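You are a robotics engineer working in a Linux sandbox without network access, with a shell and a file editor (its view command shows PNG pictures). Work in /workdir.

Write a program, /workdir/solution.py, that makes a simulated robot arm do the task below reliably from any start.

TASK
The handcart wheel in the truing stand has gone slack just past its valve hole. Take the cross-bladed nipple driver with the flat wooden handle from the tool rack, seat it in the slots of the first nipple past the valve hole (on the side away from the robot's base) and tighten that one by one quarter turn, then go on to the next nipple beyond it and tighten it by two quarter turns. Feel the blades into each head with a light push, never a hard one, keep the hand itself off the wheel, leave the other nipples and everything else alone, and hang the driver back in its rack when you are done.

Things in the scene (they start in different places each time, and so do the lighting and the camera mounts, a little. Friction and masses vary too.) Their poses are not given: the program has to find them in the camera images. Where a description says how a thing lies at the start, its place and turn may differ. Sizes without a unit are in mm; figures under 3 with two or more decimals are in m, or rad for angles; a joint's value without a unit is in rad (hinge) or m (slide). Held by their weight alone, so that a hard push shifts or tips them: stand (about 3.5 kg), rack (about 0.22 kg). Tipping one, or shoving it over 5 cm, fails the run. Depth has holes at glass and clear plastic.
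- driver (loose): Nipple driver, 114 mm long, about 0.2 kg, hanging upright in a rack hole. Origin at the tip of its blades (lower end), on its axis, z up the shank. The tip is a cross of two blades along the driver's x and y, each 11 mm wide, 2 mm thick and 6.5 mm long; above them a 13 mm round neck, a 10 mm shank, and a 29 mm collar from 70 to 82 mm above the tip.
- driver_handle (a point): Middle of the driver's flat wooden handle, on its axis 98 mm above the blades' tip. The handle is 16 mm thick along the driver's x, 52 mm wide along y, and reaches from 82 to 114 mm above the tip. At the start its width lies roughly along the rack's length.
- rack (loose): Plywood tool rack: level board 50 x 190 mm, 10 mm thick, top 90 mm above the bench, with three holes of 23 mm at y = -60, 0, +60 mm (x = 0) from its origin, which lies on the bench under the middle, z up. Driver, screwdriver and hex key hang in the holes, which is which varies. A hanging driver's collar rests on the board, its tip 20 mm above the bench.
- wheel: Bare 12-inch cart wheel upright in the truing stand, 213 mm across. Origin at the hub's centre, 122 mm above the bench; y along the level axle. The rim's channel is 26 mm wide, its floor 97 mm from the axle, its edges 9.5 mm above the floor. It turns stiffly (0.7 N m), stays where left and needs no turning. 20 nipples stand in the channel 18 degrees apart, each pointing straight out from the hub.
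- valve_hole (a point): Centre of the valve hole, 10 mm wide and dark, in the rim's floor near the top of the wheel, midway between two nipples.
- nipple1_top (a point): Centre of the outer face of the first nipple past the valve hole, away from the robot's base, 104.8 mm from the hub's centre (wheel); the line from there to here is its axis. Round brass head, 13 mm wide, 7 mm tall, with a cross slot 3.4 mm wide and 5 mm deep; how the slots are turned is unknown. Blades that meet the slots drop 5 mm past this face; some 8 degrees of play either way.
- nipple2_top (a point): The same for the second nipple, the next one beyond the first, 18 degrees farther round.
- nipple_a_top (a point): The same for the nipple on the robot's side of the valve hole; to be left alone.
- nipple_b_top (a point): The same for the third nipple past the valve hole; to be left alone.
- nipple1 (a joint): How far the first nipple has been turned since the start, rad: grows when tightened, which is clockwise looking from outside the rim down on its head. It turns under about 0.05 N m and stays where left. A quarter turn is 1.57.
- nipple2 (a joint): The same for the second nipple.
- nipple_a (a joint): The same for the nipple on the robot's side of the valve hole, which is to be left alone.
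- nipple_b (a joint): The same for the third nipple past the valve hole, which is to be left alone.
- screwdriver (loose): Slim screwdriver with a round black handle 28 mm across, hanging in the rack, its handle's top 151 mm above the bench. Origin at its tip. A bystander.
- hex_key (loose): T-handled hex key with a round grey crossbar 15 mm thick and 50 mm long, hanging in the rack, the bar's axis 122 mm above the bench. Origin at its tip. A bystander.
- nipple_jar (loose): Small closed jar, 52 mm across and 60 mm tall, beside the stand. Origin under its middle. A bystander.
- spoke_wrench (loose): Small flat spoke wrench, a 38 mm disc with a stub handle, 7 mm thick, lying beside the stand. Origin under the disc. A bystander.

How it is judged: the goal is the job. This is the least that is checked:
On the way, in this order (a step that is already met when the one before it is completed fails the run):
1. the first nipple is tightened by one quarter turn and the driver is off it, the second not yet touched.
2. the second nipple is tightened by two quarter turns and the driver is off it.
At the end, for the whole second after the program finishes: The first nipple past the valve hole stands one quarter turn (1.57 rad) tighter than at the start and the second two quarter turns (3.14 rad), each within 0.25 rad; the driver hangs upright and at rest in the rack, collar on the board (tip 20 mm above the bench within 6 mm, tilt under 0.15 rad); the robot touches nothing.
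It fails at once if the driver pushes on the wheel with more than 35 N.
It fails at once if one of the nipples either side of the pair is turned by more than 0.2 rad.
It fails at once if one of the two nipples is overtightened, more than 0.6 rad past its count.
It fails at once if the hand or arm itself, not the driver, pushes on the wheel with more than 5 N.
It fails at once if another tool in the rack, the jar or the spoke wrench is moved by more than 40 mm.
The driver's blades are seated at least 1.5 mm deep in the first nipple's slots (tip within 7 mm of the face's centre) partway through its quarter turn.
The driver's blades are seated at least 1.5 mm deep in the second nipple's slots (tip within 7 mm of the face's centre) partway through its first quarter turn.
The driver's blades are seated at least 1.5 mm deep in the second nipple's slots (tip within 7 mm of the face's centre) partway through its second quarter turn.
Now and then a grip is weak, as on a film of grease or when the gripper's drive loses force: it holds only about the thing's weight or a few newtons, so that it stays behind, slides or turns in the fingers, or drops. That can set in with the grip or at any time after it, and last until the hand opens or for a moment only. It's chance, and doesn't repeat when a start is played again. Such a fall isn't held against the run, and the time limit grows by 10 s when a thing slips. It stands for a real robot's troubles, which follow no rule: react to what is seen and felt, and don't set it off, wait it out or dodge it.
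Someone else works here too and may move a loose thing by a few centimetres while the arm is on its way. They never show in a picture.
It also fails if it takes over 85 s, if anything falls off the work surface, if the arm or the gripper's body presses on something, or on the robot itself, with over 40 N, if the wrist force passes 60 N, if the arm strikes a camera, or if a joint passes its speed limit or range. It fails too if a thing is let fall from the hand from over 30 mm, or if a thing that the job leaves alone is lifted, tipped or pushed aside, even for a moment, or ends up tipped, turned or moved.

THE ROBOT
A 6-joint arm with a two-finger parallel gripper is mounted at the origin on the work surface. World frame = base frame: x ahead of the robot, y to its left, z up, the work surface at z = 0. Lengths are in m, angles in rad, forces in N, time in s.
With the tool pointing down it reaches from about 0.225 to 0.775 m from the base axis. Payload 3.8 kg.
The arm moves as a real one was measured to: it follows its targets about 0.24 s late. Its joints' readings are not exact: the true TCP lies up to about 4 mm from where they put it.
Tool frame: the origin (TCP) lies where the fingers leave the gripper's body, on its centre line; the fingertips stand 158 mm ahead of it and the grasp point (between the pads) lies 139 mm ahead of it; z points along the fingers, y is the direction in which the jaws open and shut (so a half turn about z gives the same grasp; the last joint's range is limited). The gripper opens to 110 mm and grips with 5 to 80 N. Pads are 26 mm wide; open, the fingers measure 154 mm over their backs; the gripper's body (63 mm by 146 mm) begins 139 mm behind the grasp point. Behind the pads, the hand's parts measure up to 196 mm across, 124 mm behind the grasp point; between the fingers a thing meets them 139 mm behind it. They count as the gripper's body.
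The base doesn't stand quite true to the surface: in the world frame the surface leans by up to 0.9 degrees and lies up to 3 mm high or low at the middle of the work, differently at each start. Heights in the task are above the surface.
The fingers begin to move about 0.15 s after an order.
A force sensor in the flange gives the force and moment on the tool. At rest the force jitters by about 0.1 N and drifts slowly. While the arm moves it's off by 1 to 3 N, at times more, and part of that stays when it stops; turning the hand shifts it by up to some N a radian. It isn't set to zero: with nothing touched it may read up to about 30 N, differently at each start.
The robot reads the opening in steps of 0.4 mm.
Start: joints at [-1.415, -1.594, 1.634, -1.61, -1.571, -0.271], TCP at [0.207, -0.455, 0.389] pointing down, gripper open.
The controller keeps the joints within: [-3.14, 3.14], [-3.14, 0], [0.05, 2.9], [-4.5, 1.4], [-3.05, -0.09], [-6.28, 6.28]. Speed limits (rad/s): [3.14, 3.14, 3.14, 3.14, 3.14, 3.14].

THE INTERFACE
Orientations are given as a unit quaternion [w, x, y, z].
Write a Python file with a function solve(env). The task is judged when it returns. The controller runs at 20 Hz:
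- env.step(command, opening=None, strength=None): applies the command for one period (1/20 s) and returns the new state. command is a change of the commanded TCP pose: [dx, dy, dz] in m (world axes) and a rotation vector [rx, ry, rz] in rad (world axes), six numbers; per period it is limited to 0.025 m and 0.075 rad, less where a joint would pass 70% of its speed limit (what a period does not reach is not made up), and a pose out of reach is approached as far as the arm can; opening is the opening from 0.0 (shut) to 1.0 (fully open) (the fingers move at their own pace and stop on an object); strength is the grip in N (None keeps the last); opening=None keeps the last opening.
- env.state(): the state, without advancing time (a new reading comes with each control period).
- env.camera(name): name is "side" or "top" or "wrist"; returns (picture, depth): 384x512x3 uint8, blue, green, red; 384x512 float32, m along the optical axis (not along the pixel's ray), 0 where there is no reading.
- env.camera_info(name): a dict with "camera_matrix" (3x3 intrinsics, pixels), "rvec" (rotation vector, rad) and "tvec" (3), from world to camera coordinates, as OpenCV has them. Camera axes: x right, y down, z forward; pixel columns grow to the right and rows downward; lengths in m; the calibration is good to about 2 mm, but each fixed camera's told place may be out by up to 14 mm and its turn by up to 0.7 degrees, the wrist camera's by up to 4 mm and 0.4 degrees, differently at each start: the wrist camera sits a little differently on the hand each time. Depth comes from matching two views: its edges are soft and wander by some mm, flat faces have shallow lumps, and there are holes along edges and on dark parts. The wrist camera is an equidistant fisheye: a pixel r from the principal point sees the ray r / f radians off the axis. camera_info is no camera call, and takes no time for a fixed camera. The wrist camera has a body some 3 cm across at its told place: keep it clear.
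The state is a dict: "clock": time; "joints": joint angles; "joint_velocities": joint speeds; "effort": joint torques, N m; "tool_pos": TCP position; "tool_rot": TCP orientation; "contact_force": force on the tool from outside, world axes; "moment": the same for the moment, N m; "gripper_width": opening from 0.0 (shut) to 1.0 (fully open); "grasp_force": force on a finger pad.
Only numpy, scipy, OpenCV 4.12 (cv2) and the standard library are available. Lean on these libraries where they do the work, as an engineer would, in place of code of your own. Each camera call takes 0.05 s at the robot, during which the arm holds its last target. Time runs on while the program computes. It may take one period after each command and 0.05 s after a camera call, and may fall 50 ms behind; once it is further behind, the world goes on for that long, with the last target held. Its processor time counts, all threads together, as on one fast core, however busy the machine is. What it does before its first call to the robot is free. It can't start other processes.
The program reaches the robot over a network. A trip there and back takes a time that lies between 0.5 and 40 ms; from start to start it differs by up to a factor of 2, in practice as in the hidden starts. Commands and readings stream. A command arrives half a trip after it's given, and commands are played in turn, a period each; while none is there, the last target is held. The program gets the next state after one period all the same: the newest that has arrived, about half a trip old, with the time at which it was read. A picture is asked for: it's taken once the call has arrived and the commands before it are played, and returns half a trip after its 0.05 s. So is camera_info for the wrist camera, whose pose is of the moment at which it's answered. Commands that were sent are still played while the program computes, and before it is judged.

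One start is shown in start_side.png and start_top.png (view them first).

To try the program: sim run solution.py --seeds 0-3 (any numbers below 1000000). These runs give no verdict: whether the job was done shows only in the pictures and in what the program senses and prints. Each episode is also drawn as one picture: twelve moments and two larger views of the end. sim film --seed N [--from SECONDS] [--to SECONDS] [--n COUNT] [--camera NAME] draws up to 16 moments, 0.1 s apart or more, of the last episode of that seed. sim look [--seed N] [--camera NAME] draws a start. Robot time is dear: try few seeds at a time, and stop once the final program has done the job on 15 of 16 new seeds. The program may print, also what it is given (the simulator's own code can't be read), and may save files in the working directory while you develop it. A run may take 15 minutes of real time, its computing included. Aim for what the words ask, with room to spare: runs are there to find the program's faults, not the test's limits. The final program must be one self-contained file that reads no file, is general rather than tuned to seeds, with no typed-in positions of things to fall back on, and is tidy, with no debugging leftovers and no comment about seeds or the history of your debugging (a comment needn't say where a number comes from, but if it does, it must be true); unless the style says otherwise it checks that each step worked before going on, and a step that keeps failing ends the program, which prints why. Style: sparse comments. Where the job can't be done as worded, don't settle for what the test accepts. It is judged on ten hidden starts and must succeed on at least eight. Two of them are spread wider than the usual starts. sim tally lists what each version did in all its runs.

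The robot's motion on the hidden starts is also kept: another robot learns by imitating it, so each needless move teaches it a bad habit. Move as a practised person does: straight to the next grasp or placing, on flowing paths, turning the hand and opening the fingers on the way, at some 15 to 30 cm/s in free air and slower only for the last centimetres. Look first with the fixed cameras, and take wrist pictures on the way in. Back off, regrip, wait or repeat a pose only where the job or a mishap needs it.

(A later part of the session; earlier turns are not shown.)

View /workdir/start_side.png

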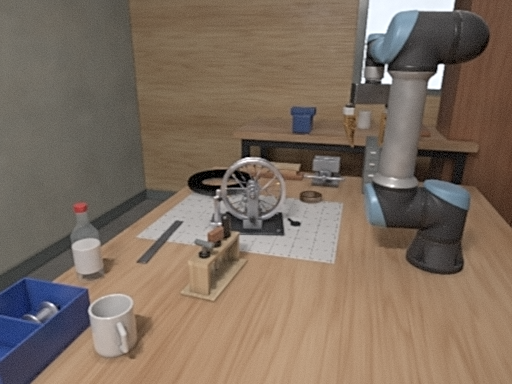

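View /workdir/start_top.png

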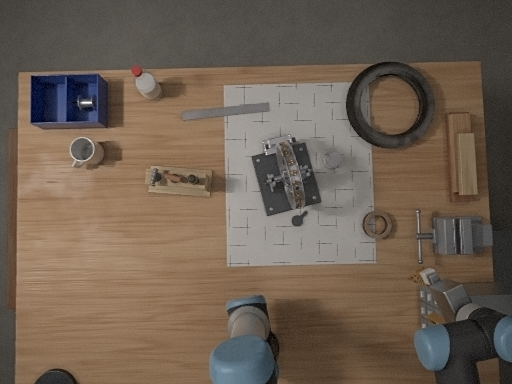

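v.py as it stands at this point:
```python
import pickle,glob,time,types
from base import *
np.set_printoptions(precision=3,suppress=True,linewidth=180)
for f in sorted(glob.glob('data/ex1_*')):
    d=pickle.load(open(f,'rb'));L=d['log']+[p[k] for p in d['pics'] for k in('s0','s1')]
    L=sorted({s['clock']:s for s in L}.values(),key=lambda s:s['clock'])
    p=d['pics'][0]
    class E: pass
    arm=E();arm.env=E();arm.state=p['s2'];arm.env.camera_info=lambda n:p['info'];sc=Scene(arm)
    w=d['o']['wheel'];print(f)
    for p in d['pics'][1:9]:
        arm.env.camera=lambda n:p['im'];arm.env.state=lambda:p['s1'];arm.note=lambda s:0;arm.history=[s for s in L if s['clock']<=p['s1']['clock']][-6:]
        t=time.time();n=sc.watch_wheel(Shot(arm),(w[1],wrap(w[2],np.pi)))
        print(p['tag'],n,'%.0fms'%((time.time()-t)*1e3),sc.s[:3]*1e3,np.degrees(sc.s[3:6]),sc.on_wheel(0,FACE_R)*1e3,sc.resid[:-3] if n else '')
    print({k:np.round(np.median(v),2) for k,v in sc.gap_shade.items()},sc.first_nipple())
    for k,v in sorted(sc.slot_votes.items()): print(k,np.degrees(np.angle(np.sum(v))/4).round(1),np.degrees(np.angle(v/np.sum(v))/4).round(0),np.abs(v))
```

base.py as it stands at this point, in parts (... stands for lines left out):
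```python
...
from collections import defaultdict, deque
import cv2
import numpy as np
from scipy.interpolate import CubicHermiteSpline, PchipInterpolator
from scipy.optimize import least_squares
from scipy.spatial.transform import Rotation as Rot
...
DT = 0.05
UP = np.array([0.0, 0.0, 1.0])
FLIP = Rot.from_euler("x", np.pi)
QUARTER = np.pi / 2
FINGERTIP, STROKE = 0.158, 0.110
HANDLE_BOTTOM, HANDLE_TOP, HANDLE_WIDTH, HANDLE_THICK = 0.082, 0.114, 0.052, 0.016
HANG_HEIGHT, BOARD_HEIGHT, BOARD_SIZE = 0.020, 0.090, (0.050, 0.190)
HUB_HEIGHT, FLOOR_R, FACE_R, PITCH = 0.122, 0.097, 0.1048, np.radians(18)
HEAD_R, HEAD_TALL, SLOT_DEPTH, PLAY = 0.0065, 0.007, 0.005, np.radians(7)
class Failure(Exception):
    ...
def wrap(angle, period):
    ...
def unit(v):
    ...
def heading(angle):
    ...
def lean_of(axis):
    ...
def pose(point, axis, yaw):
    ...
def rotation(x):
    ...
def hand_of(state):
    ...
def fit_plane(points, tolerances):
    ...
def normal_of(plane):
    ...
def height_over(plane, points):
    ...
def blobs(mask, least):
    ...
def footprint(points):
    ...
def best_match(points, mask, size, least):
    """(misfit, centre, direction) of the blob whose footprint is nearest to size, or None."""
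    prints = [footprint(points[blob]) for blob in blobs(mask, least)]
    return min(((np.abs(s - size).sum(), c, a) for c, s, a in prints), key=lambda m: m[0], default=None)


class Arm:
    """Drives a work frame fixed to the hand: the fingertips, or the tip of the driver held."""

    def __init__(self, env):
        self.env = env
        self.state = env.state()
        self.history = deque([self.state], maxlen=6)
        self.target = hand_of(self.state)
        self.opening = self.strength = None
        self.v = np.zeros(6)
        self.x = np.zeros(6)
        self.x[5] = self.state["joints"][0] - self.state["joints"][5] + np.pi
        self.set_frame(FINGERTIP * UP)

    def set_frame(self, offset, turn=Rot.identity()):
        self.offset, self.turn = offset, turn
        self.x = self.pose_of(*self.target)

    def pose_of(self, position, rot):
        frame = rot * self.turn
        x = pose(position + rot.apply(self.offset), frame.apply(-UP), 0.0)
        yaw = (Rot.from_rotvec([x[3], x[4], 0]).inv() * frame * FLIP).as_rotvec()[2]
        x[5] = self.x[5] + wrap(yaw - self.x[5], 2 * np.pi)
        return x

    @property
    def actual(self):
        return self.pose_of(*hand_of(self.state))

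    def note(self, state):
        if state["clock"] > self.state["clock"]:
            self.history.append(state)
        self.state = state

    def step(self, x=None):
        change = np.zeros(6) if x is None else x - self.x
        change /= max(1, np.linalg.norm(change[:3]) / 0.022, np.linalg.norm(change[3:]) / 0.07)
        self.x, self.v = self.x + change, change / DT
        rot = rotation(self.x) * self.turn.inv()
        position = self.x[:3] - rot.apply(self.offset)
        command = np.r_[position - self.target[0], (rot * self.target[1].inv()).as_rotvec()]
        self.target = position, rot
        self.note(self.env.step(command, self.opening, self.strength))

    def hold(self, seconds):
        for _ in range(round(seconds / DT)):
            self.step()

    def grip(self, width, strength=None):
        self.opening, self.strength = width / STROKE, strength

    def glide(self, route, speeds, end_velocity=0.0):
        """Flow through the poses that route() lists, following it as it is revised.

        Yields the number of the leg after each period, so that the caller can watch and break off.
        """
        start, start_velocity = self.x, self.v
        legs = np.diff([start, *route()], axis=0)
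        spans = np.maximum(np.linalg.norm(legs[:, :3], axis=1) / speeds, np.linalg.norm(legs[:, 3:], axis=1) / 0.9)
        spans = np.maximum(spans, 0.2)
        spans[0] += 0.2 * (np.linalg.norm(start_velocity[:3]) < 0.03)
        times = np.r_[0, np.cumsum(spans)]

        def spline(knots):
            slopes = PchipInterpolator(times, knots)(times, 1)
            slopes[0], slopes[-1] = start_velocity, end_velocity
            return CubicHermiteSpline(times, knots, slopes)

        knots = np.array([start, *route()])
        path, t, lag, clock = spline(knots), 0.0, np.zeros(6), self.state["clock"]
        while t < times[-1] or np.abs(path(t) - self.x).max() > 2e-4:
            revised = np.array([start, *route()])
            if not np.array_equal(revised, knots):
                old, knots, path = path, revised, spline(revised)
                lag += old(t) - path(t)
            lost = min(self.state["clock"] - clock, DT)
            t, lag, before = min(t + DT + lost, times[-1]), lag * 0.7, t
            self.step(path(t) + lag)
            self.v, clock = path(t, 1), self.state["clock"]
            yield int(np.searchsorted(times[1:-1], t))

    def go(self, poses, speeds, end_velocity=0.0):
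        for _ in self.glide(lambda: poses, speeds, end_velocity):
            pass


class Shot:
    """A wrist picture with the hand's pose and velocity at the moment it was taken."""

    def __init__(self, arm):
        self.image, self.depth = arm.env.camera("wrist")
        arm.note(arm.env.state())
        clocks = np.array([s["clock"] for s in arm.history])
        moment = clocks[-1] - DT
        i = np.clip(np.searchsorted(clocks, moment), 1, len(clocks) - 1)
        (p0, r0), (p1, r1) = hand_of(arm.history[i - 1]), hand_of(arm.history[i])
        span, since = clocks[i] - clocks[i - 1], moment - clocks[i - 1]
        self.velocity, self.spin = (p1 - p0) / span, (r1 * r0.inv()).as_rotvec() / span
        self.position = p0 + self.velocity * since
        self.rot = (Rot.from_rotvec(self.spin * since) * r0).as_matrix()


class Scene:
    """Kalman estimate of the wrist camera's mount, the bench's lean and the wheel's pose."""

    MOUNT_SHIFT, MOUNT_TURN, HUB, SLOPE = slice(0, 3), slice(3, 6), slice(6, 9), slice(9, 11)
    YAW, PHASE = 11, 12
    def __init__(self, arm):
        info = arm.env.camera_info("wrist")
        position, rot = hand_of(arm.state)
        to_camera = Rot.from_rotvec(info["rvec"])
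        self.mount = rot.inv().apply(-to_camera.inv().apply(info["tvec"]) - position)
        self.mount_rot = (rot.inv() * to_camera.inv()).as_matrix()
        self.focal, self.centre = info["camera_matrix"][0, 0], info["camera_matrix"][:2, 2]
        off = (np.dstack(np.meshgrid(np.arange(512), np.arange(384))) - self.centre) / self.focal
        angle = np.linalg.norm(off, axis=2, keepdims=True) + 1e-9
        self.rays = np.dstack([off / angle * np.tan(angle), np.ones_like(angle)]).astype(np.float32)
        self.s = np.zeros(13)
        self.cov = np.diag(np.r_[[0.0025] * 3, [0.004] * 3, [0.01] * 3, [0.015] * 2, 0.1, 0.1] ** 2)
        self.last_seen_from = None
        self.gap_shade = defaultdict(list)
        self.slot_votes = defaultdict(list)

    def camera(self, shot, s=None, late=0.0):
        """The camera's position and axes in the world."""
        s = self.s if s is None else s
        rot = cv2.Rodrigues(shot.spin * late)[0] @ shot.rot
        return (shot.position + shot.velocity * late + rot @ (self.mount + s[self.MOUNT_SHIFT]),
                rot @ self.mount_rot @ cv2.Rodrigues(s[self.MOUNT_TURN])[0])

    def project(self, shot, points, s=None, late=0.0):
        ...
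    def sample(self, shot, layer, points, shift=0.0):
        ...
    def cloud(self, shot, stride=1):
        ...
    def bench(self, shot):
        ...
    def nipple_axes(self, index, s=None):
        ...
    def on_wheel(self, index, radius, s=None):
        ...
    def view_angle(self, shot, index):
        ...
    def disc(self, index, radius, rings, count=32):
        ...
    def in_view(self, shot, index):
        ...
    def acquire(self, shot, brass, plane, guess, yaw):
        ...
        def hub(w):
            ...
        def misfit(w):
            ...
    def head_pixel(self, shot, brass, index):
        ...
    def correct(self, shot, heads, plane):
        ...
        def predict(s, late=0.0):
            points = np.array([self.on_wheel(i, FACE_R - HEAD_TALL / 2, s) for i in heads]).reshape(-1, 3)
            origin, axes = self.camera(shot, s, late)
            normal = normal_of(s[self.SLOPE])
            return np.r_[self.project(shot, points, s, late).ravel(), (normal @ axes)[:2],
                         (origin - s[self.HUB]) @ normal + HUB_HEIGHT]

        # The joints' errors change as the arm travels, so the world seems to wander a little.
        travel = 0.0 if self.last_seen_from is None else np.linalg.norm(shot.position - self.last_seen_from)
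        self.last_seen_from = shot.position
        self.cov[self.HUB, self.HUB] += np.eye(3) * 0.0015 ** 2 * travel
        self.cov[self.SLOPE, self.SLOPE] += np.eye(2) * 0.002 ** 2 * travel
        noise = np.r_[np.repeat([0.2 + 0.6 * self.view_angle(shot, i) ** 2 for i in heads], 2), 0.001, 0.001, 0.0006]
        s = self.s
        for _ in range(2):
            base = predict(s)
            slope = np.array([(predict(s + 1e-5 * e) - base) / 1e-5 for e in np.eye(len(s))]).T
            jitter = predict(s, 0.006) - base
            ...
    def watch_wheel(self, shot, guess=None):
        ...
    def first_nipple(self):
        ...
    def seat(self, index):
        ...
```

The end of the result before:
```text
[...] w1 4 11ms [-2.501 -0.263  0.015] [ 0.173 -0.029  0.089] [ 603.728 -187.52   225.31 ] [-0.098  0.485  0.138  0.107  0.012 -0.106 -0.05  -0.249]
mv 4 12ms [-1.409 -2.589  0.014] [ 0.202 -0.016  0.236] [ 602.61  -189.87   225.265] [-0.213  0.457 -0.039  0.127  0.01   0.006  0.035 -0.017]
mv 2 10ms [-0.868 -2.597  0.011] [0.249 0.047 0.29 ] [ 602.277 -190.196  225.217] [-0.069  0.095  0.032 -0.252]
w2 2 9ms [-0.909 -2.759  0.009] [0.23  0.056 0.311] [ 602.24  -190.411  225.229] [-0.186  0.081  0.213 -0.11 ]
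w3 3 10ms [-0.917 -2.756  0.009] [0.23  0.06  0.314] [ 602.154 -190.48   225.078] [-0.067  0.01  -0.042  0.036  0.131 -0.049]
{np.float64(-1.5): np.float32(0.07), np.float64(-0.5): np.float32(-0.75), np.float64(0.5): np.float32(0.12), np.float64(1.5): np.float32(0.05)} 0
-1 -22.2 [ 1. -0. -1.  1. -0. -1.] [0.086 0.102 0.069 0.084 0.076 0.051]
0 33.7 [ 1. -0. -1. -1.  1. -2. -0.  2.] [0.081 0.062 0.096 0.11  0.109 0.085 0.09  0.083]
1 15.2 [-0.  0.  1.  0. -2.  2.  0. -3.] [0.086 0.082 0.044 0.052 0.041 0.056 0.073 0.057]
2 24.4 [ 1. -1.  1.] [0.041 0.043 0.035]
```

```bash
cd /workdir; python3 - <<'E'
s=open('base.py').read()
s=s.replace("YAW, PHASE = 11, 12","YAW, PHASE, LATE = 11, 12, 13").replace("np.zeros(13)","np.zeros(14)").replace("0.1, 0.1] ** 2","0.1, 0.1, 0.006] ** 2")
s=s.replace("""        rot = cv2.Rodrigues(shot.spin * late)""","""        late += s[self.LATE]
        rot = cv2.Rodrigues(shot.spin * late)""")
s=s.replace("predict(s, 0.006)","predict(s, 0.004)")
open('base.py','w').write(s)
E
python3 v.py | grep -E "^(w|mv|data)" | cut -c1-90
cat > task1.py <<'E'

def survey(env):
    """Rough (centre, direction) of the wheel and of the rack from the top camera."""
    depth, info = env.camera("top")[1], env.camera_info("top")
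    pixels = np.dstack([*np.meshgrid(np.arange(512), np.arange(384)), np.ones_like(depth)])
    local = pixels @ np.linalg.inv(info["camera_matrix"]).T * np.where(depth > 0, depth, np.nan)[..., None]
    points = (local - info["tvec"]) @ Rot.from_rotvec(info["rvec"]).as_matrix()
    reach = np.linalg.norm(points[..., :2], axis=2)
    near = (points[..., 0] > 0.1) & (reach > 0.22) & (reach < 0.92)
    height = height_over(fit_plane(points[near & (np.abs(points[..., 2]) < 0.05)][::9], (0.02, 0.01, 0.006)), points)
    wheel = best_match(points, near & (height > 0.17) & (height < 0.25), (0.035, 0.175), 200)
    if wheel is None or wheel[0] > 0.06:
        raise Failure("no wheel in the top camera's picture")
    clear = np.linalg.norm(points[..., :2] - wheel[1], axis=2) > 0.115
    rack = best_match(points, near & clear & (height > 0.07) & (height < 0.16), BOARD_SIZE, 300)
    if rack is None or rack[0] > 0.06:
        raise Failure("no rack in the top camera's picture")
    outward = np.arctan2(wheel[1][1], wheel[1][0])
    return (wheel[1], outward + wrap(wheel[2] - outward, np.pi)), rack[1:]

GRIP_AT = 0.089
class Job:
    def __init__(self, env):
        self.arm = Arm(env)
        self.wheel_guess, (centre, angle) = survey(env)
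        self.scene = Scene(self.arm)
        self.driver = pose(np.r_[centre, HANG_HEIGHT], UP, 1.5*np.pi + wrap(angle - 1.5*np.pi, np.pi))

    def see_handle(self, shot):
        scene = self.scene
        plane = scene.bench(shot)
        points = scene.cloud(shot)
        height = height_over(plane, points)
        blue, green, red = cv2.split(cv2.GaussianBlur(shot.image, (0, 0), 1).astype(np.float32))
        wooden = (red - green) / (red + green + 20) > 0.07
        top = HANG_HEIGHT + HANDLE_TOP
        near = np.linalg.norm(points[..., :2] - self.driver[:2], axis=2) < 0.14
        best = None
        for b in blobs(near & wooden & (np.abs(height - top) < 0.004), 150):
            c, size, a = footprint(points[b])
            e = np.abs(size - [HANDLE_THICK, HANDLE_WIDTH]).sum()
            if e < 0.012 and (best is None or e < best[0]):
                q = points[b][:, :2].astype(float); m = q.mean(0)
                d = np.linalg.eigh(np.cov(q.T))[1][:, 1]
                best = e, m, np.arctan2(d[1], d[0]), size
        if best is None:
            print('no handle'); return
        n = normal_of(plane)
        tip = np.r_[best[1], plane @ [*best[1], 1] + top] - HANDLE_TOP * n
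        self.driver = pose(tip, n, self.driver[5] + wrap(best[2] - self.driver[5], np.pi))
        print('handle', self.arm.state['clock'], np.round(self.driver * 1000, 1), best[3])

    def along(self, x, d):
        return np.r_[x[:3] - d * rotation(x).apply(UP), x[3:]]

    def run(self):
        arm, scene = self.arm, self.scene
        w = self.wheel_guess[0]
        d1 = np.linalg.norm(w - arm.x[:2]); d2 = np.linalg.norm(self.driver[:2] - w)
        yaw = arm.x[5] + (self.driver[5] - arm.x[5]) * d1 / (d1 + d2)
        over = pose(np.r_[w, 0.27] + 0.05 * heading(yaw), UP, yaw)
        arm.grip(0.055)
        k = 0
        def route(): return [over, self.along(self.driver, GRIP_AT + 0.11), self.along(self.driver, GRIP_AT + 0.045), self.along(self.driver, GRIP_AT)]
        for leg in arm.glide(route, np.array([0.22, 0.2, 0.12, 0.07])):
            k += 1
            if k % 3: continue
            a = arm.actual
            cam = arm.state['tool_pos'] + hand_of(arm.state)[1].apply(scene.mount)
            if np.linalg.norm(cam[:2] - w) < 0.13:
                n = scene.watch_wheel(Shot(arm), self.wheel_guess)
                print('wheel', arm.state['clock'], n, np.round(scene.s[:3] * 1e3, 1), np.round(scene.on_wheel(0, FACE_R) * 1e3, 1), round(scene.s[13] * 1e3, 1))
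            elif leg >= 1 and np.linalg.norm(a[:2] - self.driver[:2]) < 0.2:
                self.see_handle(Shot(arm))
        arm.go([self.along(self.driver, GRIP_AT)], 0.05)
        arm.hold(0.3)
        self.see_handle(Shot(arm))
        p, r = hand_of(arm.state)
        off = r.inv().apply(self.driver[:3] - p); turn = (r.inv() * rotation(self.driver)).as_rotvec()
        print('in hand', off * 1e3, np.degrees(turn))
        arm.grip(0, 60); arm.hold(0.8)
        print('width', arm.state['gripper_width'] * 110, arm.state['grasp_force'])
        Shot(arm)
        arm.set_frame(off * [1, 0, 1], Rot.from_rotvec(turn * [0, 1, 0]))
        i = scene.first_nipple()
        print('first', i, {k: (np.degrees(np.angle(np.sum(v)) / 4).round(), len(v)) for k, v in scene.slot_votes.items()})
        y0 = arm.x[5]
        def seat():
            x = scene.seat(i); x[5] = y0 + wrap(x[5] - y0, QUARTER); return x
        up = self.along(arm.x, 0.09)
        def route():
            mid = (up + self.along(seat(), 0.04)) / 2; mid[2] = 0.265
            return [up, mid, self.along(seat(), 0.03), self.along(seat(), 0.006)]
        for leg in arm.glide(route, np.array([0.15, 0.25, 0.2, 0.04])):
            k += 1
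            if k % 4: continue
            s = Shot(arm)
            if np.linalg.norm(arm.actual[:3] - seat()[:3]) < 0.1:
                n = scene.watch_wheel(s)
                print('wheel', arm.state['clock'], n, np.round(scene.s[:3] * 1e3, 1), np.round(scene.on_wheel(0, FACE_R) * 1e3, 1), round(scene.s[13] * 1e3, 1))
        arm.hold(0.4)
        n = scene.watch_wheel(Shot(arm))
        print('wheel', arm.state['clock'], n, np.round(scene.s[:3] * 1e3, 1), np.round(scene.on_wheel(0, FACE_R) * 1e3, 1), round(scene.s[13] * 1e3, 1))
        S = seat(); ax = -rotation(S).apply(UP)
        arm.go([self.along(S, 0.006)], 0.02)
        F0 = np.mean([s['contact_force'] for s in arm.history], 0)
        d = 0.006
        while d > -0.009:
            d -= 0.0002; arm.step(self.along(S, d))
            if (arm.state['contact_force'] - F0) @ ax > 3: break
        h = (arm.actual[:3] - S[:3]) @ ax
        print('contact', arm.state['clock'], d * 1e3, h * 1e3)
        arm.hold(1)
        print('force', (arm.state['contact_force'] - F0), (arm.actual[:3] - S[:3]) @ ax * 1e3)
        scene.watch_wheel(Shot(arm))
        if h < -0.0025:
            x = self.along(S, h + 0.001)
            arm.go([x], 0.02); arm.hold(0.5)
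            for j in range(60):
                x[5] -= (QUARTER + PLAY) / 60; arm.step(x.copy())
            arm.hold(0.6); Shot(arm)
        arm.go([self.along(arm.x, 0.03)], 0.03); arm.hold(0.3); Shot(arm)
        y = self.driver.copy()
        up = self.along(y, 0.085); mid = (up + arm.x) / 2; mid[2] = 0.26
        for leg in arm.glide(lambda: [mid, up], np.array([0.2, 0.2])):
            k += 1
            if k % 4 == 0 and leg: Shot(arm)
        arm.hold(0.4); Shot(arm)

def solve(env):
    Job(env).run()
E
cat > harness.py <<'E'

import pickle as _pk, time as _t, traceback as _tb
_solve = solve
class _Env:
    def __init__(s, e): s.e=e; s.log=[]; s.pics=[]; s.infos={}; s.cp=None; s.marks=[]
    def state(s):
        r=s.e.state()
        if s.cp is None: s.cp=r['tool_pos'].copy(); s.cr=Rot.from_quat(r['tool_rot'],scalar_first=True); s.first=r
        return r
    def step(s,c,o=None,st=None):
        r=s.e.step(c,o,st); s.cp=s.cp+c[:3]; s.cr=Rot.from_rotvec(c[3:])*s.cr
        s.log.append(dict(r,cp=s.cp,cq=s.cr.as_quat(scalar_first=True),o=o)); return r
    def camera(s,n):
        r=s.e.camera(n); s.pics.append(dict(name=n,im=r,s1=s.e.state())); return r
    def camera_info(s,n):
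        r=s.e.camera_info(n); s.infos[n]=r; return r
def solve(env):
    e=_Env(env)
    try: _solve(e)
    except Exception: print(_tb.format_exc())
    key='%d'%(abs(e.infos['top']['tvec'][0])*1e6)
    print('KEY',key)
    _pk.dump(dict(log=e.log,pics=e.pics,infos=e.infos,first=e.first,dbg=globals().get('DBG')),open('/workdir/data/run_%s.pkl'%key,'wb'))
E
cat base.py task1.py harness.py > dev.py; sim run dev.py --seeds 0-2
```

```text
data/ex1_458.pkl
mv 3 26ms [ 0.051 -0.024 -0.017] [-0.003  0.001  0.001] [ 461.886 -285.913  224.77 ] [-0.0
mv 2 11ms [-1.583  0.801 -0.014] [ 0.05  -0.081  0.056] [ 463.144 -287.181  224.684] [0.27
mv 3 13ms [-1.456  1.811 -0.011] [ 0.045 -0.164  0.071] [ 463.794 -285.542  224.751] [-0.0
w1 3 13ms [-1.408  1.726 -0.014] [ 0.064 -0.189  0.062] [ 463.672 -285.721  224.74 ] [-0.0
mv 3 13ms [-1.902  0.053 -0.014] [ 0.103 -0.183  0.131] [ 464.258 -287.426  224.717] [ 0.0
mv 2 12ms [-1.156 -0.69  -0.012] [ 0.118 -0.212  0.204] [ 463.597 -288.058  224.735] [-0.0
w2 3 13ms [-1.335 -0.478 -0.014] [ 0.124 -0.198  0.178] [ 463.774 -287.879  224.753] [ 0.5
w3 3 13ms [-1.304 -0.506 -0.013] [ 0.129 -0.196  0.179] [ 463.704 -287.983  224.959] [ 0.3
data/ex1_478.pkl
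mv 3 20ms [-0.12   0.042  0.002] [ 0.006 -0.003  0.003] [477.092 -85.519 230.158] [ 0.095 
mv 2 11ms [-0.618  2.51  -0.015] [ 0.05  -0.055  0.169] [478.798 -85.666 229.718] [ 0.102 
mv 2 11ms [-1.563  2.392 -0.034] [ 0.117 -0.004  0.189] [479.463 -87.684 229.355] [ 0.21  
w1 3 12ms [-1.425  2.798 -0.034] [0.129 0.009 0.214] [479.717 -86.802 229.374] [-0.291 -0.
mv 3 12ms [-1.017  1.292 -0.041] [0.165 0.059 0.321] [479.363 -88.518 229.322] [-0.322 -0.
mv 2 11ms [-1.188  1.447 -0.05 ] [0.213 0.193 0.386] [479.77  -88.949 229.305] [ 0.011 -0.
w2 3 12ms [-0.99   1.557 -0.051] [0.21  0.218 0.4  ] [479.527 -88.947 229.444] [-0.025 -0.
w3 4 13ms [-0.98   1.581 -0.052] [0.214 0.229 0.405] [479.448 -89.114 229.43 ] [-0.061 -0.
data/ex1_522.pkl
mv 3 18ms [0.01  0.001 0.003] [-0.     0.    -0.001] [ 507.573 -182.786  225.348] [ 0.034 
mv 3 12ms [0.177 1.744 0.01 ] [ 0.024 -0.06   0.085] [ 509.051 -180.286  225.39 ] [-0.368 
mv 3 12ms [-0.472  1.33  -0.002] [ 0.107 -0.007  0.092] [ 509.277 -181.986  225.125] [ 0.0
w1 3 12ms [-0.729  1.412  0.   ] [ 0.149 -0.014  0.103] [ 509.921 -181.827  225.166] [ 0.0
mv 3 12ms [ 0.159 -0.277 -0.006] [0.169 0.036 0.234] [ 509.01  -183.686  225.059] [-0.066 
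mv 3 13ms [ 1.594  0.216 -0.014] [0.242 0.117 0.291] [ 507.901 -183.661  224.987] [ 0.182 
w2 3 12ms [ 1.323  0.116 -0.014] [0.23  0.134 0.297] [ 508.163 -183.793  225.039] [-0.177 
w3 3 12ms [ 1.331  0.112 -0.014] [0.231 0.137 0.296] [ 508.041 -183.824  225.103] [-0.558 
data/ex1_598.pkl
mv 3 18ms [0.128 0.026 0.003] [-0.006 -0.001 -0.003] [ 601.02  -184.65   224.927] [ 0.103 
mv 3 12ms [-0.342  0.996  0.015] [ 0.034 -0.05   0.065] [ 602.337 -184.119  225.181] [-0.0
mv 4 14ms [-1.521  0.087  0.009] [ 0.115 -0.022  0.063] [ 602.293 -187.148  225.179] [ 0.1
w1 4 14ms [-1.81   0.123  0.013] [ 0.159 -0.037  0.075] [ 602.947 -187.118  225.287] [-0.1
mv 4 14ms [-1.567 -2.646  0.013] [ 0.201 -0.014  0.224] [ 602.741 -189.957  225.249] [-0.3
mv 3 12ms [-0.87  -2.737  0.01 ] [0.246 0.047 0.288] [ 602.259 -190.371  225.236] [-0.224 
w2 2 11ms [-0.904 -2.741  0.009] [0.23  0.059 0.299] [ 602.21  -190.44   225.241] [-0.145 
w3 3 11ms [-0.911 -2.734  0.008] [0.23  0.062 0.301] [ 602.151 -190.484  225.086] [-0.073 
seed 0: ran (10.52 s, 0.05 s of it while the program computed)
  peaks (forces smoothed over 0.04 s; joint_speed as a share of its limit): {'wrist_N': 1.72, 'joint_speed': 0.2}
  printed:
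    wheel 1.9667 0 [0. 0. 0.] [475.9 -88.5 229.7] 0.0
    wheel 2.1833 0 [0. 0. 0.] [468.6 -86.2 230. ] 0.0
    wheel 2.3917 3 [ 0.  -0.1  0. ] [477.6 -89.7 229.4] -0.1
    wheel 2.6083 3 [-1.  2. -0.] [478.2 -87.4 229.3] -3.8
    wheel 2.8167 3 [-1.9  1.3 -0. ] [479.7 -88.2 229.3] -4.2
    no handle
    handle 3.6917 [6.6270e+02 2.6340e+02 2.5400e+01 6.0000e+00 2.6000e+00 4.5845e+03] [0.01382524 0.0471154 ]
    handle 3.9 [6.6320e+02 2.6350e+02 2.5800e+01 5.6000e+00 2.6000e+00 4.5744e+03] [0.01436524 0.04829317]
    handle 4.1083 [6.6370e+02 2.6380e+02 2.6100e+01 6.3000e+00 2.4000e+00 4.5736e+03] [0.01469103 0.04909415]
    handle 4.325 [6.6530e+02 2.6620e+02 2.5900e+01 7.3000e+00 2.4000e+00 4.6058e+03] [0.01370694 0.04570615]
    handle 4.5333 [6.6550e+02 2.6500e+02 2.6500e+01 7.3000e+00 2.0000e+00 4.5628e+03] [0.01368493 0.04984406]
    handle 4.7417 [6.6560e+02 2.6560e+02 2.6600e+01 7.2000e+00 2.3000e+00 4.5644e+03] [0.01393391 0.0484554 ]
    handle 4.9583 [6.659e+02 2.661e+02 2.580e+01 7.300e+00 2.200e+00 4.586e+03] [0.01381338 0.04915579]
    handle 5.1667 [6.6610e+02 2.6600e+02 2.6800e+01 8.1000e+00 2.1000e+00 4.5947e+03] [0.01366656 0.0506156 ]
    handle 5.3833 [6.6590e+02 2.6670e+02 2.6100e+01 7.6000e+00 2.2000e+00 4.5812e+03] [0.01399695 0.05006791]
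    handle 5.5917 [6.6620e+02 2.6750e+02 2.6800e+01 7.9000e+00 2.2000e+00 4.5667e+03] [0.01365361 0.04941127]
    handle 5.8 [6.6600e+02 2.6650e+02 2.6700e+01 7.9000e+00 1.8000e+00 4.5746e+03] [0.01423963 0.05138635]
    handle 6.0167 [6.6600e+02 2.6690e+02 2.6600e+01 8.0000e+00 2.0000e+00 4.5794e+03] [0.01551993 0.04975909]
    handle 6.225 [6.6620e+02 2.6690e+02 2.6600e+01 8.3000e+00 2.1000e+00 4.5821e+03] [0.01391115 0.05154802]
    handle 6.4333 [6.6610e+02 2.6670e+02 2.6600e+01 7.9000e+00 2.0000e+00 4.5798e+03] [0.01457055 0.05147588]
    handle 6.65 [6.6600e+02 2.6670e+02 2.6600e+01 7.7000e+00 2.0000e+00 4.5777e+03] [0.01432859 0.05062964]
    handle 6.8583 [6.6610e+02 2.6660e+02 2.6600e+01 8.0000e+00 1.9000e+00 4.5843e+03] [0.01455513 0.05050709]
    handle 7.0667 [6.6620e+02 2.6660e+02 2.6600e+01 7.8000e+00 2.0000e+00 4.5836e+03] [0.01493694 0.05018496]
    handle 7.2833 [6.6610e+02 2.6670e+02 2.6600e+01 7.8000e+00 1.9000e+00 4.5814e+03] [0.01480425 0.05077069]
    handle 7.4917 [6.6610e+02 2.6650e+02 2.6600e+01 7.8000e+00 1.9000e+00 4.5817e+03] [0.01429421 0.04950431]
    handle 8.3583 [6.6600e+02 2.6660e+02 2.6600e+01 7.8000e+00 1.9000e+00 4.5883e+03] [0.01416746 0.05217764]
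    in hand [-1.37045350e-02  3.42018512e-02  2.47026677e+02] [-0.00291539 -0.00092608 -0.38009281]
    width 13.704705882352942 59.98392845116541
    first None {-1: (np.float64(-1.0), 3), 0: (np.float64(34.0), 3), 1: (np.float64(-12.0), 3)}
    Traceback (most recent call last):
      File "/workdir/dev.py", line 546, in solve
        try: _solve(e)
             ~~~~~~^^^
      File "/workdir/dev.py", line 527, in solve
        Job(env).run()
        ~~~~~~~~~~~~^^
      File "/workdir/dev.py", line 490, in run
        for leg in arm.glide(route, np.array([0.15, 0.25, 0.2, 0.04])):
                   ~~~~~~~~~^^^^^^^^^^^^^^^^^^^^^^^^^^^^^^^^^^^^^^^^^^
      File "/workdir/dev.py", line 154, in glide
        legs = np.diff([start, *route()], axis=0)
                                ~~~~~^^
      File "/workdir/dev.py", line 488, in route
        mid = (up + self.along(seat(), 0.04)) / 2; mid[2] = 0.265
                               ~~~~^^
      File "/workdir/dev.py", line 485, in seat
        x = scene.seat(i); x[5] = y0 + wrap(x[5] - y0, QUARTER); return x
      File "/workdir/dev.py", line 391, in seat
        axes = self.nipple_axes(index)
      File "/workdir/dev.py", line 257, in nipple_axes
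        turn = cv2.Rodrigues(np.array([0.0, s[self.PHASE] + index * PITCH, 0.0]))[0]
                                                            ~~~~~~^~~~~~~
    TypeError: unsupported operand type(s) for *: 'NoneType' and 'float'
    
    KEY 26109
seed 1: stopped at 28.07 s: the program stopped with an error, or used up its computing time (28.07 s, 0.07 s of it while the program computed)
  peaks (forces smoothed over 0.04 s; joint_speed as a share of its limit): {'wrist_N': 2.94, 'joint_speed': 0.25}
  printed:
    Traceback (most recent call last):
      File "/workdir/dev.py", line 550, in solve
        _pk.dump(dict(log=e.log,pics=e.pics,infos=e.infos,first=e.first,dbg=globals().get('DBG')),open('/workdir/data/run_%s.pkl'%key,'wb'))
        ~~~~~~~~^^^^^^^^^^^^^^^^^^^^^^^^^^^^^^^^^^^^^^^^^^^^^^^^^^^^^^^^^^^^^^^^^^^^^^^^^^^^^^^^^^^^^^^^^^^^^^^^^^^^^^^^^^^^^^^^^^^^^^^^^^^^
    OSError: [Errno 27] File too large
    wheel 2.0 3 [0.1 0.1 0. ] [ 599.6 -184.8  224.8] 0.0
    wheel 2.2083 3 [-0.4 -0.5  0. ] [ 600.1 -186.1  224.9] -0.6
    wheel 2.425 3 [-0.1 -0.7  0. ] [ 600.3 -186.   225.1] -0.3
    wheel 2.6417 3 [-0.4 -0.9  0. ] [ 601.  -186.5  225.1] -0.4
    wheel 2.85 3 [-1.8 -1.2  0. ] [ 602.8 -186.6  225.2] 0.9
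    wheel 3.0583 2 [-2.7 -1.3  0. ] [ 603.9 -186.7  225.1] 0.1
    handle 3.575 [ 4.8380e+02  2.3340e+02  1.8200e+01 -2.8000e+00  1.0200e+01  4.6784e+03] [0.01471234 0.04923087]
    handle 3.7917 [ 4.8560e+02  2.3440e+02  1.8300e+01 -2.5000e+00  1.0300e+01  4.6341e+03] [0.01429318 0.04979257]
    handle 4.0 [ 4.8660e+02  2.3320e+02  1.8800e+01 -1.9000e+00  1.0000e+01  4.6637e+03] [0.01314487 0.05041245]
    handle 4.2083 [ 4.8700e+02  2.3470e+02  1.8800e+01 -1.2000e+00  1.0100e+01  4.6775e+03] [0.01317689 0.04779208]
    handle 4.4167 [ 4.8710e+02  2.3470e+02  1.8900e+01 -1.0000e+00  1.0300e+01  4.6622e+03] [0.01256517 0.04827183]
    handle 4.6333 [ 4.8720e+02  2.3640e+02  1.8400e+01 -5.0000e-01  1.0400e+01  4.6706e+03] [0.01432731 0.04799226]
    handle 4.8417 [ 4.8740e+02  2.3590e+02  1.8900e+01 -5.0000e-01  1.0600e+01  4.6597e+03] [0.01374398 0.050485  ]
    handle 5.05 [ 4.8750e+02  2.3570e+02  1.9100e+01 -5.0000e-01  1.0600e+01  4.6707e+03] [0.01442479 0.04876534]
    handle 5.2583 [ 4.8740e+02  2.3590e+02  1.9300e+01 -4.0000e-01  1.0400e+01  4.6861e+03] [0.01505171 0.05061635]
    handle 5.475 [ 4.8740e+02  2.3640e+02  1.8600e+01 -5.0000e-01  1.0500e+01  4.6714e+03] [0.01403115 0.04957378]
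    handle 5.6917 [ 4.8730e+02  2.3630e+02  1.9000e+01 -1.0000e-01  1.0500e+01  4.6689e+03] [0.01506713 0.05114683]
    handle 5.9 [ 4.8740e+02  2.3600e+02  1.9700e+01 -2.0000e-01  1.0400e+01  4.6773e+03] [0.01456079 0.05094635]
    handle 6.1083 [ 4.8730e+02  2.3620e+02  1.9700e+01 -2.0000e-01  1.0400e+01  4.6798e+03] [0.01456254 0.05199501]
    handle 6.325 [ 4.8730e+02  2.3620e+02  1.9700e+01 -4.0000e-01  1.0300e+01  4.6753e+03] [0.01509484 0.05153119]
    handle 6.5417 [ 4.873e+02  2.360e+02  1.970e+01 -3.000e-01  1.040e+01  4.664e+03] [0.0151218  0.05105824]
    handle 6.75 [ 4.8740e+02  2.3620e+02  1.9700e+01 -5.0000e-01  1.0400e+01  4.6746e+03] [0.01520628 0.05164347]
    handle 6.9583 [ 4.8740e+02  2.3580e+02  1.9700e+01 -3.0000e-01  1.0400e+01  4.6751e+03] [0.01528364 0.05112588]
    handle 7.175 [ 4.8740e+02  2.3600e+02  1.9600e+01 -2.0000e-01  1.0400e+01  4.6767e+03] [0.01454347 0.04993711]
    handle 7.3917 [ 4.8740e+02  2.3560e+02  1.9600e+01 -2.0000e-01  1.0300e+01  4.6734e+03] [0.0149741  0.05228101]
    handle 7.6 [ 4.8730e+02  2.3630e+02  1.9700e+01 -3.0000e-01  1.0300e+01  4.6723e+03] [0.01533299 0.0515869 ]
    handle 7.8083 [ 4.8730e+02  2.3610e+02  1.9700e+01 -2.0000e-01  1.0600e+01  4.6801e+03] [0.01453642 0.0520117 ]
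    handle 8.0167 [ 4.8730e+02  2.3600e+02  1.9700e+01 -1.0000e-01  1.0500e+01  4.6891e+03] [0.01527276 0.0525593 ]
    handle 8.2333 [ 487.4  236.2   19.7    0.    10.3 4677.1] [0.01542428 0.05152545]
    handle 8.4417 [ 4.8740e+02  2.3580e+02  1.9700e+01 -2.0000e-01  1.0400e+01  4.6682e+03] [0.01559494 0.05110525]
    handle 8.65 [ 4.873e+02  2.361e+02  1.970e+01 -4.000e-01  1.060e+01  4.669e+03] [0.01505478 0.0516906 ]
    handle 8.8583 [ 4.8740e+02  2.3590e+02  1.9700e+01 -1.0000e-01  1.0200e+01  4.6826e+03] [0.0151976  0.05085699]
    handle 9.075 [ 4.8730e+02  2.3570e+02  1.9700e+01 -7.0000e-01  1.0500e+01  4.6783e+03] [0.01517884 0.05041498]
    handle 9.2917 [ 4.8740e+02  2.3580e+02  1.9700e+01 -3.0000e-01  1.0200e+01  4.6815e+03] [0.01470525 0.05168635]
    handle 10.1 [ 4.8730e+02  2.3590e+02  1.9700e+01 -3.0000e-01  1.0200e+01  4.6798e+03] [0.01450176 0.05165686]
    in hand [-1.31439631e-01  1.09661222e-01  2.47041597e+02] [-0.0039639   0.00251766  0.09007125]
    width 13.704705882352942 59.992020700810826
    first 0 {-1: (np.float64(-22.0), 5), 0: (np.float64(33.0), 6), 1: (np.float64(15.0), 6)}
    wheel 13.7917 0 [-2.7 -1.3  0. ] [ 603.9 -186.7  225.1] 0.1
    wheel 14.05 1 [-0.7 -3.1  0.1] [ 602.3 -190.2  224.9] -1.8
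    wheel 14.3083 2 [-0.5 -3.1  0.1] [ 602.1 -190.5  224.8] -2.3
    wheel 14.575 2 [-0.6 -3.2  0.1] [ 602.1 -190.6  224.7] -2.2
    wheel 14.8417 2 [-0.6 -3.1  0.1] [ 602.1 -190.7  224.6] -2.4
    wheel 15.1 2 [-0.6 -3.1  0.1] [ 602.1 -190.7  224.7] -2.6
    wheel 15.3583 2 [-0.5 -3.   0.1] [ 602.1 -190.7  224.7] -2.8
    wheel 15.625 2 [-0.5 -3.   0.1] [ 602.1 -190.7  224.8] -3.0
    wheel 15.8917 2 [-0.5 -2.9 -0. ] [ 602.  -190.7  224.8] -3.2
    wheel 16.15 2 [-0.5 -2.9  0. ] [ 602.  -190.7  224.8] -3.4
    wheel 16.4083 2 [-0.5 -2.9  0. ] [ 602.  -190.8  224.8] -3.6
    wheel 16.675 2 [-0.5 -2.8 -0. ] [ 602.  -190.8  224.8] -3.7
    wheel 16.9417 2 [-0.5 -2.8 -0. ] [ 602.  -190.8  224.9] -3.9
    wheel 17.2 2 [-0.5 -2.8 -0. ] [ 602.  -190.8  224.9] -4.1
    wheel 17.4583 2 [-0.4 -2.7 -0.1] [ 601.9 -190.9  224.9] -4.3
    wheel 17.7167 2 [-0.4 -2.7 -0.1] [ 601.9 -190.9  224.9] -4.5
    wheel 17.9833 2 [-0.4 -2.6 -0.1] [ 601.9 -190.9  225. ] -4.6
    wheel 18.2417 2 [-0.4 -2.6 -0.2] [ 601.9 -190.9  225. ] -4.8
    wheel 18.5 2 [-0.4 -2.6 -0.2] [ 601.9 -191.   225.1] -4.9
    wheel 18.7583 2 [-0.4 -2.6 -0.2] [ 601.9 -191.   225.1] -5.0
    wheel 19.025 2 [-0.4 -2.6 -0.2] [ 601.9 -191.   225. ] -5.0
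    wheel 19.2917 2 [-0.4 -2.5 -0.1] [ 601.9 -191.   225. ] -5.1
    wheel 19.55 2 [-0.4 -2.5 -0.1] [ 601.9 -191.   224.9] -5.2
    wheel 20.0083 2 [-0.4 -2.5 -0.1] [ 601.8 -191.1  224.9] -5.3
    contact 22.1083 -0.5999999999999978 0.3935201921937531
    force [ 0.99333752 -1.20587927  0.79760617] -0.691440289006241
    KEY 54053
seed 2: stopped at 23.62 s: the program stopped with an error, or used up its computing time (23.62 s, 0.06 s of it while the program computed)
  peaks (forces smoothed over 0.04 s; joint_speed as a share of its limit): {'wrist_N': 6.0, 'joint_speed': 0.22}
  printed:
    Traceback (most recent call last):
      File "/workdir/dev.py", line 550, in solve
        _pk.dump(dict(log=e.log,pics=e.pics,infos=e.infos,first=e.first,dbg=globals().get('DBG')),open('/workdir/data/run_%s.pkl'%key,'wb'))
        ~~~~~~~~^^^^^^^^^^^^^^^^^^^^^^^^^^^^^^^^^^^^^^^^^^^^^^^^^^^^^^^^^^^^^^^^^^^^^^^^^^^^^^^^^^^^^^^^^^^^^^^^^^^^^^^^^^^^^^^^^^^^^^^^^^^^
    OSError: [Errno 27] File too large
    wheel 1.375 3 [-0.1  0.  -0. ] [ 460.9 -286.4  224.5] -0.0
    wheel 1.5917 3 [0.8 1.2 0. ] [ 461.8 -283.6  224.8] 0.4
    wheel 1.8083 3 [1.2 1.4 0. ] [ 461.7 -282.9  224.9] 0.9
    wheel 2.0167 3 [0.5 1.7 0. ] [ 462.6 -283.2  225. ] 0.6
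    wheel 2.225 3 [0.2 1.7 0. ] [ 463.  -283.3  225. ] 0.9
    handle 3.4917 [ 5.1890e+02  2.5900e+02  2.4200e+01  7.2000e+00 -3.9000e+00  4.2315e+03] [0.01307456 0.04677631]
    handle 3.7 [ 5.1940e+02  2.5570e+02  2.4500e+01  7.3000e+00 -3.9000e+00  4.1701e+03] [0.01376856 0.04806893]
    handle 3.9083 [ 5.1880e+02  2.5610e+02  2.4600e+01  7.4000e+00 -3.9000e+00  4.1962e+03] [0.0139777  0.04776296]
    handle 4.125 [ 5.2010e+02  2.5950e+02  2.4400e+01  7.7000e+00 -4.1000e+00  4.1904e+03] [0.01385878 0.04759727]
    handle 4.3333 [ 520.2  258.8   24.7    7.9   -4.4 4223. ] [0.01313051 0.04697349]
    handle 4.5417 [ 520.8  259.8   24.8    8.3   -4.3 4179.8] [0.01329335 0.04685649]
    handle 4.75 [ 5.2110e+02  2.6020e+02  2.4600e+01  7.9000e+00 -4.0000e+00  4.1519e+03] [0.01423993 0.04747276]
    handle 4.9667 [ 520.9  260.    23.4    8.1   -4.2 4173.1] [0.0138259  0.04803066]
    handle 5.175 [ 521.   260.3   24.5    8.1   -4.2 4182.4] [0.01400562 0.04788396]
    handle 5.3833 [ 5.2110e+02  2.6100e+02  2.4300e+01  8.3000e+00 -4.0000e+00  4.1721e+03] [0.01451823 0.04937212]
    handle 5.6 [ 521.2  261.1   23.6    8.3   -4.2 4193.5] [0.01468657 0.04981525]
    handle 5.8083 [ 5.2100e+02  2.6090e+02  2.4400e+01  7.7000e+00 -4.1000e+00  4.2016e+03] [0.01389203 0.04970735]
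    handle 6.0167 [ 5.213e+02  2.614e+02  2.440e+01  7.800e+00 -4.200e+00  4.201e+03] [0.01429692 0.05007702]
    handle 6.2333 [ 520.9  260.8   24.3    8.    -4.5 4186.6] [0.01400428 0.05050808]
    handle 6.45 [ 521.1  260.6   24.3    8.1   -4.4 4189.9] [0.01436422 0.04894739]
    handle 6.6583 [ 521.1  261.    24.4    7.9   -4.2 4197.8] [0.01367785 0.04963141]
    handle 6.8667 [ 521.2  261.    24.3    8.4   -4.5 4188.6] [0.01438847 0.04957888]
    handle 7.0833 [ 520.8  260.6   24.3    8.3   -4.5 4202.4] [0.0143436  0.05039367]
    handle 7.2917 [ 521.   261.    24.3    8.3   -4.6 4192.2] [0.01424585 0.04905215]
    handle 7.5 [ 521.1  260.9   24.3    7.9   -4.3 4201.9] [0.01371983 0.04925784]
    handle 7.7167 [ 520.8  260.6   24.3    8.1   -4.5 4196.7] [0.01366348 0.05023158]
    handle 7.925 [ 520.9  260.8   24.3    8.2   -4.4 4194.7] [0.01405962 0.05016771]
    handle 8.1333 [ 521.   261.    24.3    8.    -4.4 4202.9] [0.01453648 0.05028134]
    handle 8.3417 [ 521.1  260.8   24.3    8.3   -4.6 4200.1] [0.01409498 0.05032512]
    handle 9.2583 [ 521.   260.9   24.3    8.3   -4.5 4203.8] [0.01432368 0.05012313]
    in hand [2.37173002e-02 1.28076635e-01 2.47037968e+02] [-0.00716238  0.00332368 -0.21427735]
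    width 13.704705882352942 59.977461632379345
    first -1 {-1: (np.float64(2.0), 5), 0: (np.float64(7.0), 5), 1: (np.float64(-7.0), 5)}
    wheel 13.3667 0 [0.2 1.7 0. ] [ 463.  -283.3  225. ] 0.9
    wheel 13.625 0 [0.2 1.7 0. ] [ 463.  -283.3  225. ] 0.9
    wheel 13.8833 0 [0.2 1.7 0. ] [ 463.  -283.3  225. ] 0.9
    wheel 14.15 0 [0.2 1.7 0. ] [ 463.  -283.3  225. ] 0.9
    wheel 14.7583 0 [0.2 1.7 0. ] [ 463.  -283.3  225. ] 0.9
    contact 17.3583 -2.5999999999999988 -1.6795443669345624
    force [-1.92157255  0.71642696  8.05590283] -2.15756742898699
    KEY 11735
seed 0 drawn, picture: /workdir/pics/film_13_0.png
seed 1 drawn, picture: /workdir/pics/film_13_1.png
seed 2 drawn, picture: /workdir/pics/film_13_2.png
3 run
```

View /workdir/pics/film_13_2.png

```bash
cd /workdir; ls -la data; df -h . | tail -1
```

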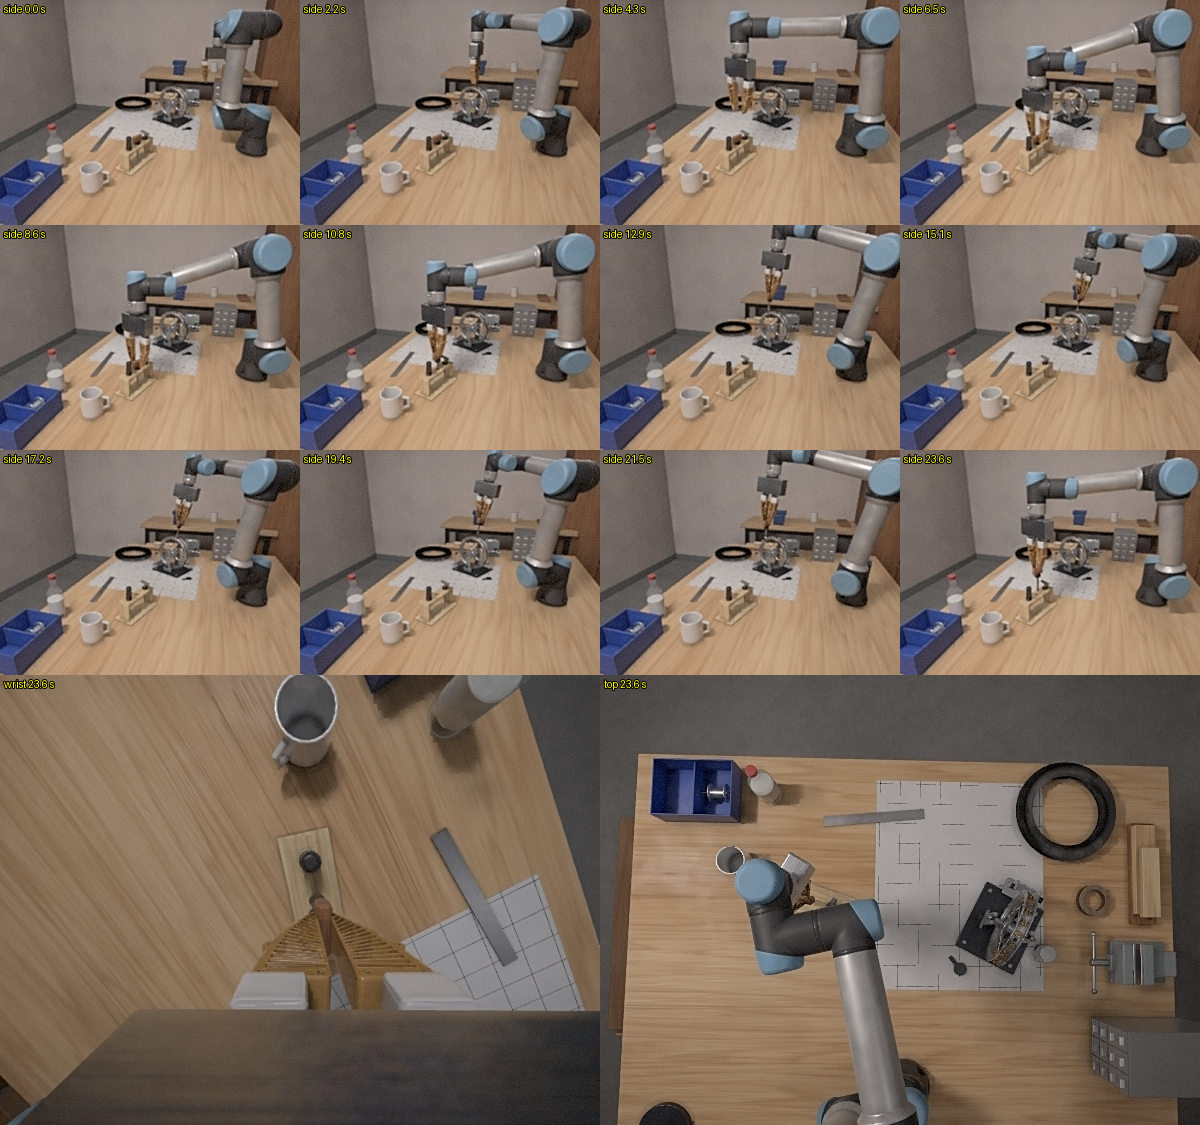

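```text
total 274320
drwxr-xr-x 2 agent agent     4096 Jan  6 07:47 .
drwxr-xr-x 4 agent agent     4096 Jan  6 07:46 ..
-rw-r--r-- 1 agent agent  4130614 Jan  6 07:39 cap_1799221155195155167.pkl
-rw-r--r-- 1 agent agent  4130614 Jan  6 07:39 cap_1799221155242719878.pkl
-rw-r--r-- 1 agent agent  4130614 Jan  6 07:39 cap_1799221155273120293.pkl
-rw-r--r-- 1 agent agent  4130614 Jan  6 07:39 cap_1799221155375033055.pkl
-rw-r--r-- 1 agent agent  4130614 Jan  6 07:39 cap_1799221158627714912.pkl
-rw-r--r-- 1 agent agent  4130614 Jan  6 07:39 cap_1799221158632004139.pkl
-rw-r--r-- 1 agent agent 20807488 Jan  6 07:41 ex1_458.pkl
-rw-r--r-- 1 agent agent 20807488 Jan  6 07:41 ex1_478.pkl
-rw-r--r-- 1 agent agent 20807488 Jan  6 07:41 ex1_522.pkl
-rw-r--r-- 1 agent agent 20807488 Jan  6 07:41 ex1_598.pkl
-rw-r--r-- 1 agent agent 67108864 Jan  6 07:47 run_11735.pkl
-rw-r--r-- 1 agent agent 38649663 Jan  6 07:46 run_26109.pkl
-rw-r--r-- 1 agent agent 67108864 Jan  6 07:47 run_54053.pkl
/dev/vda        252G  2.0G   80G   3% /
```

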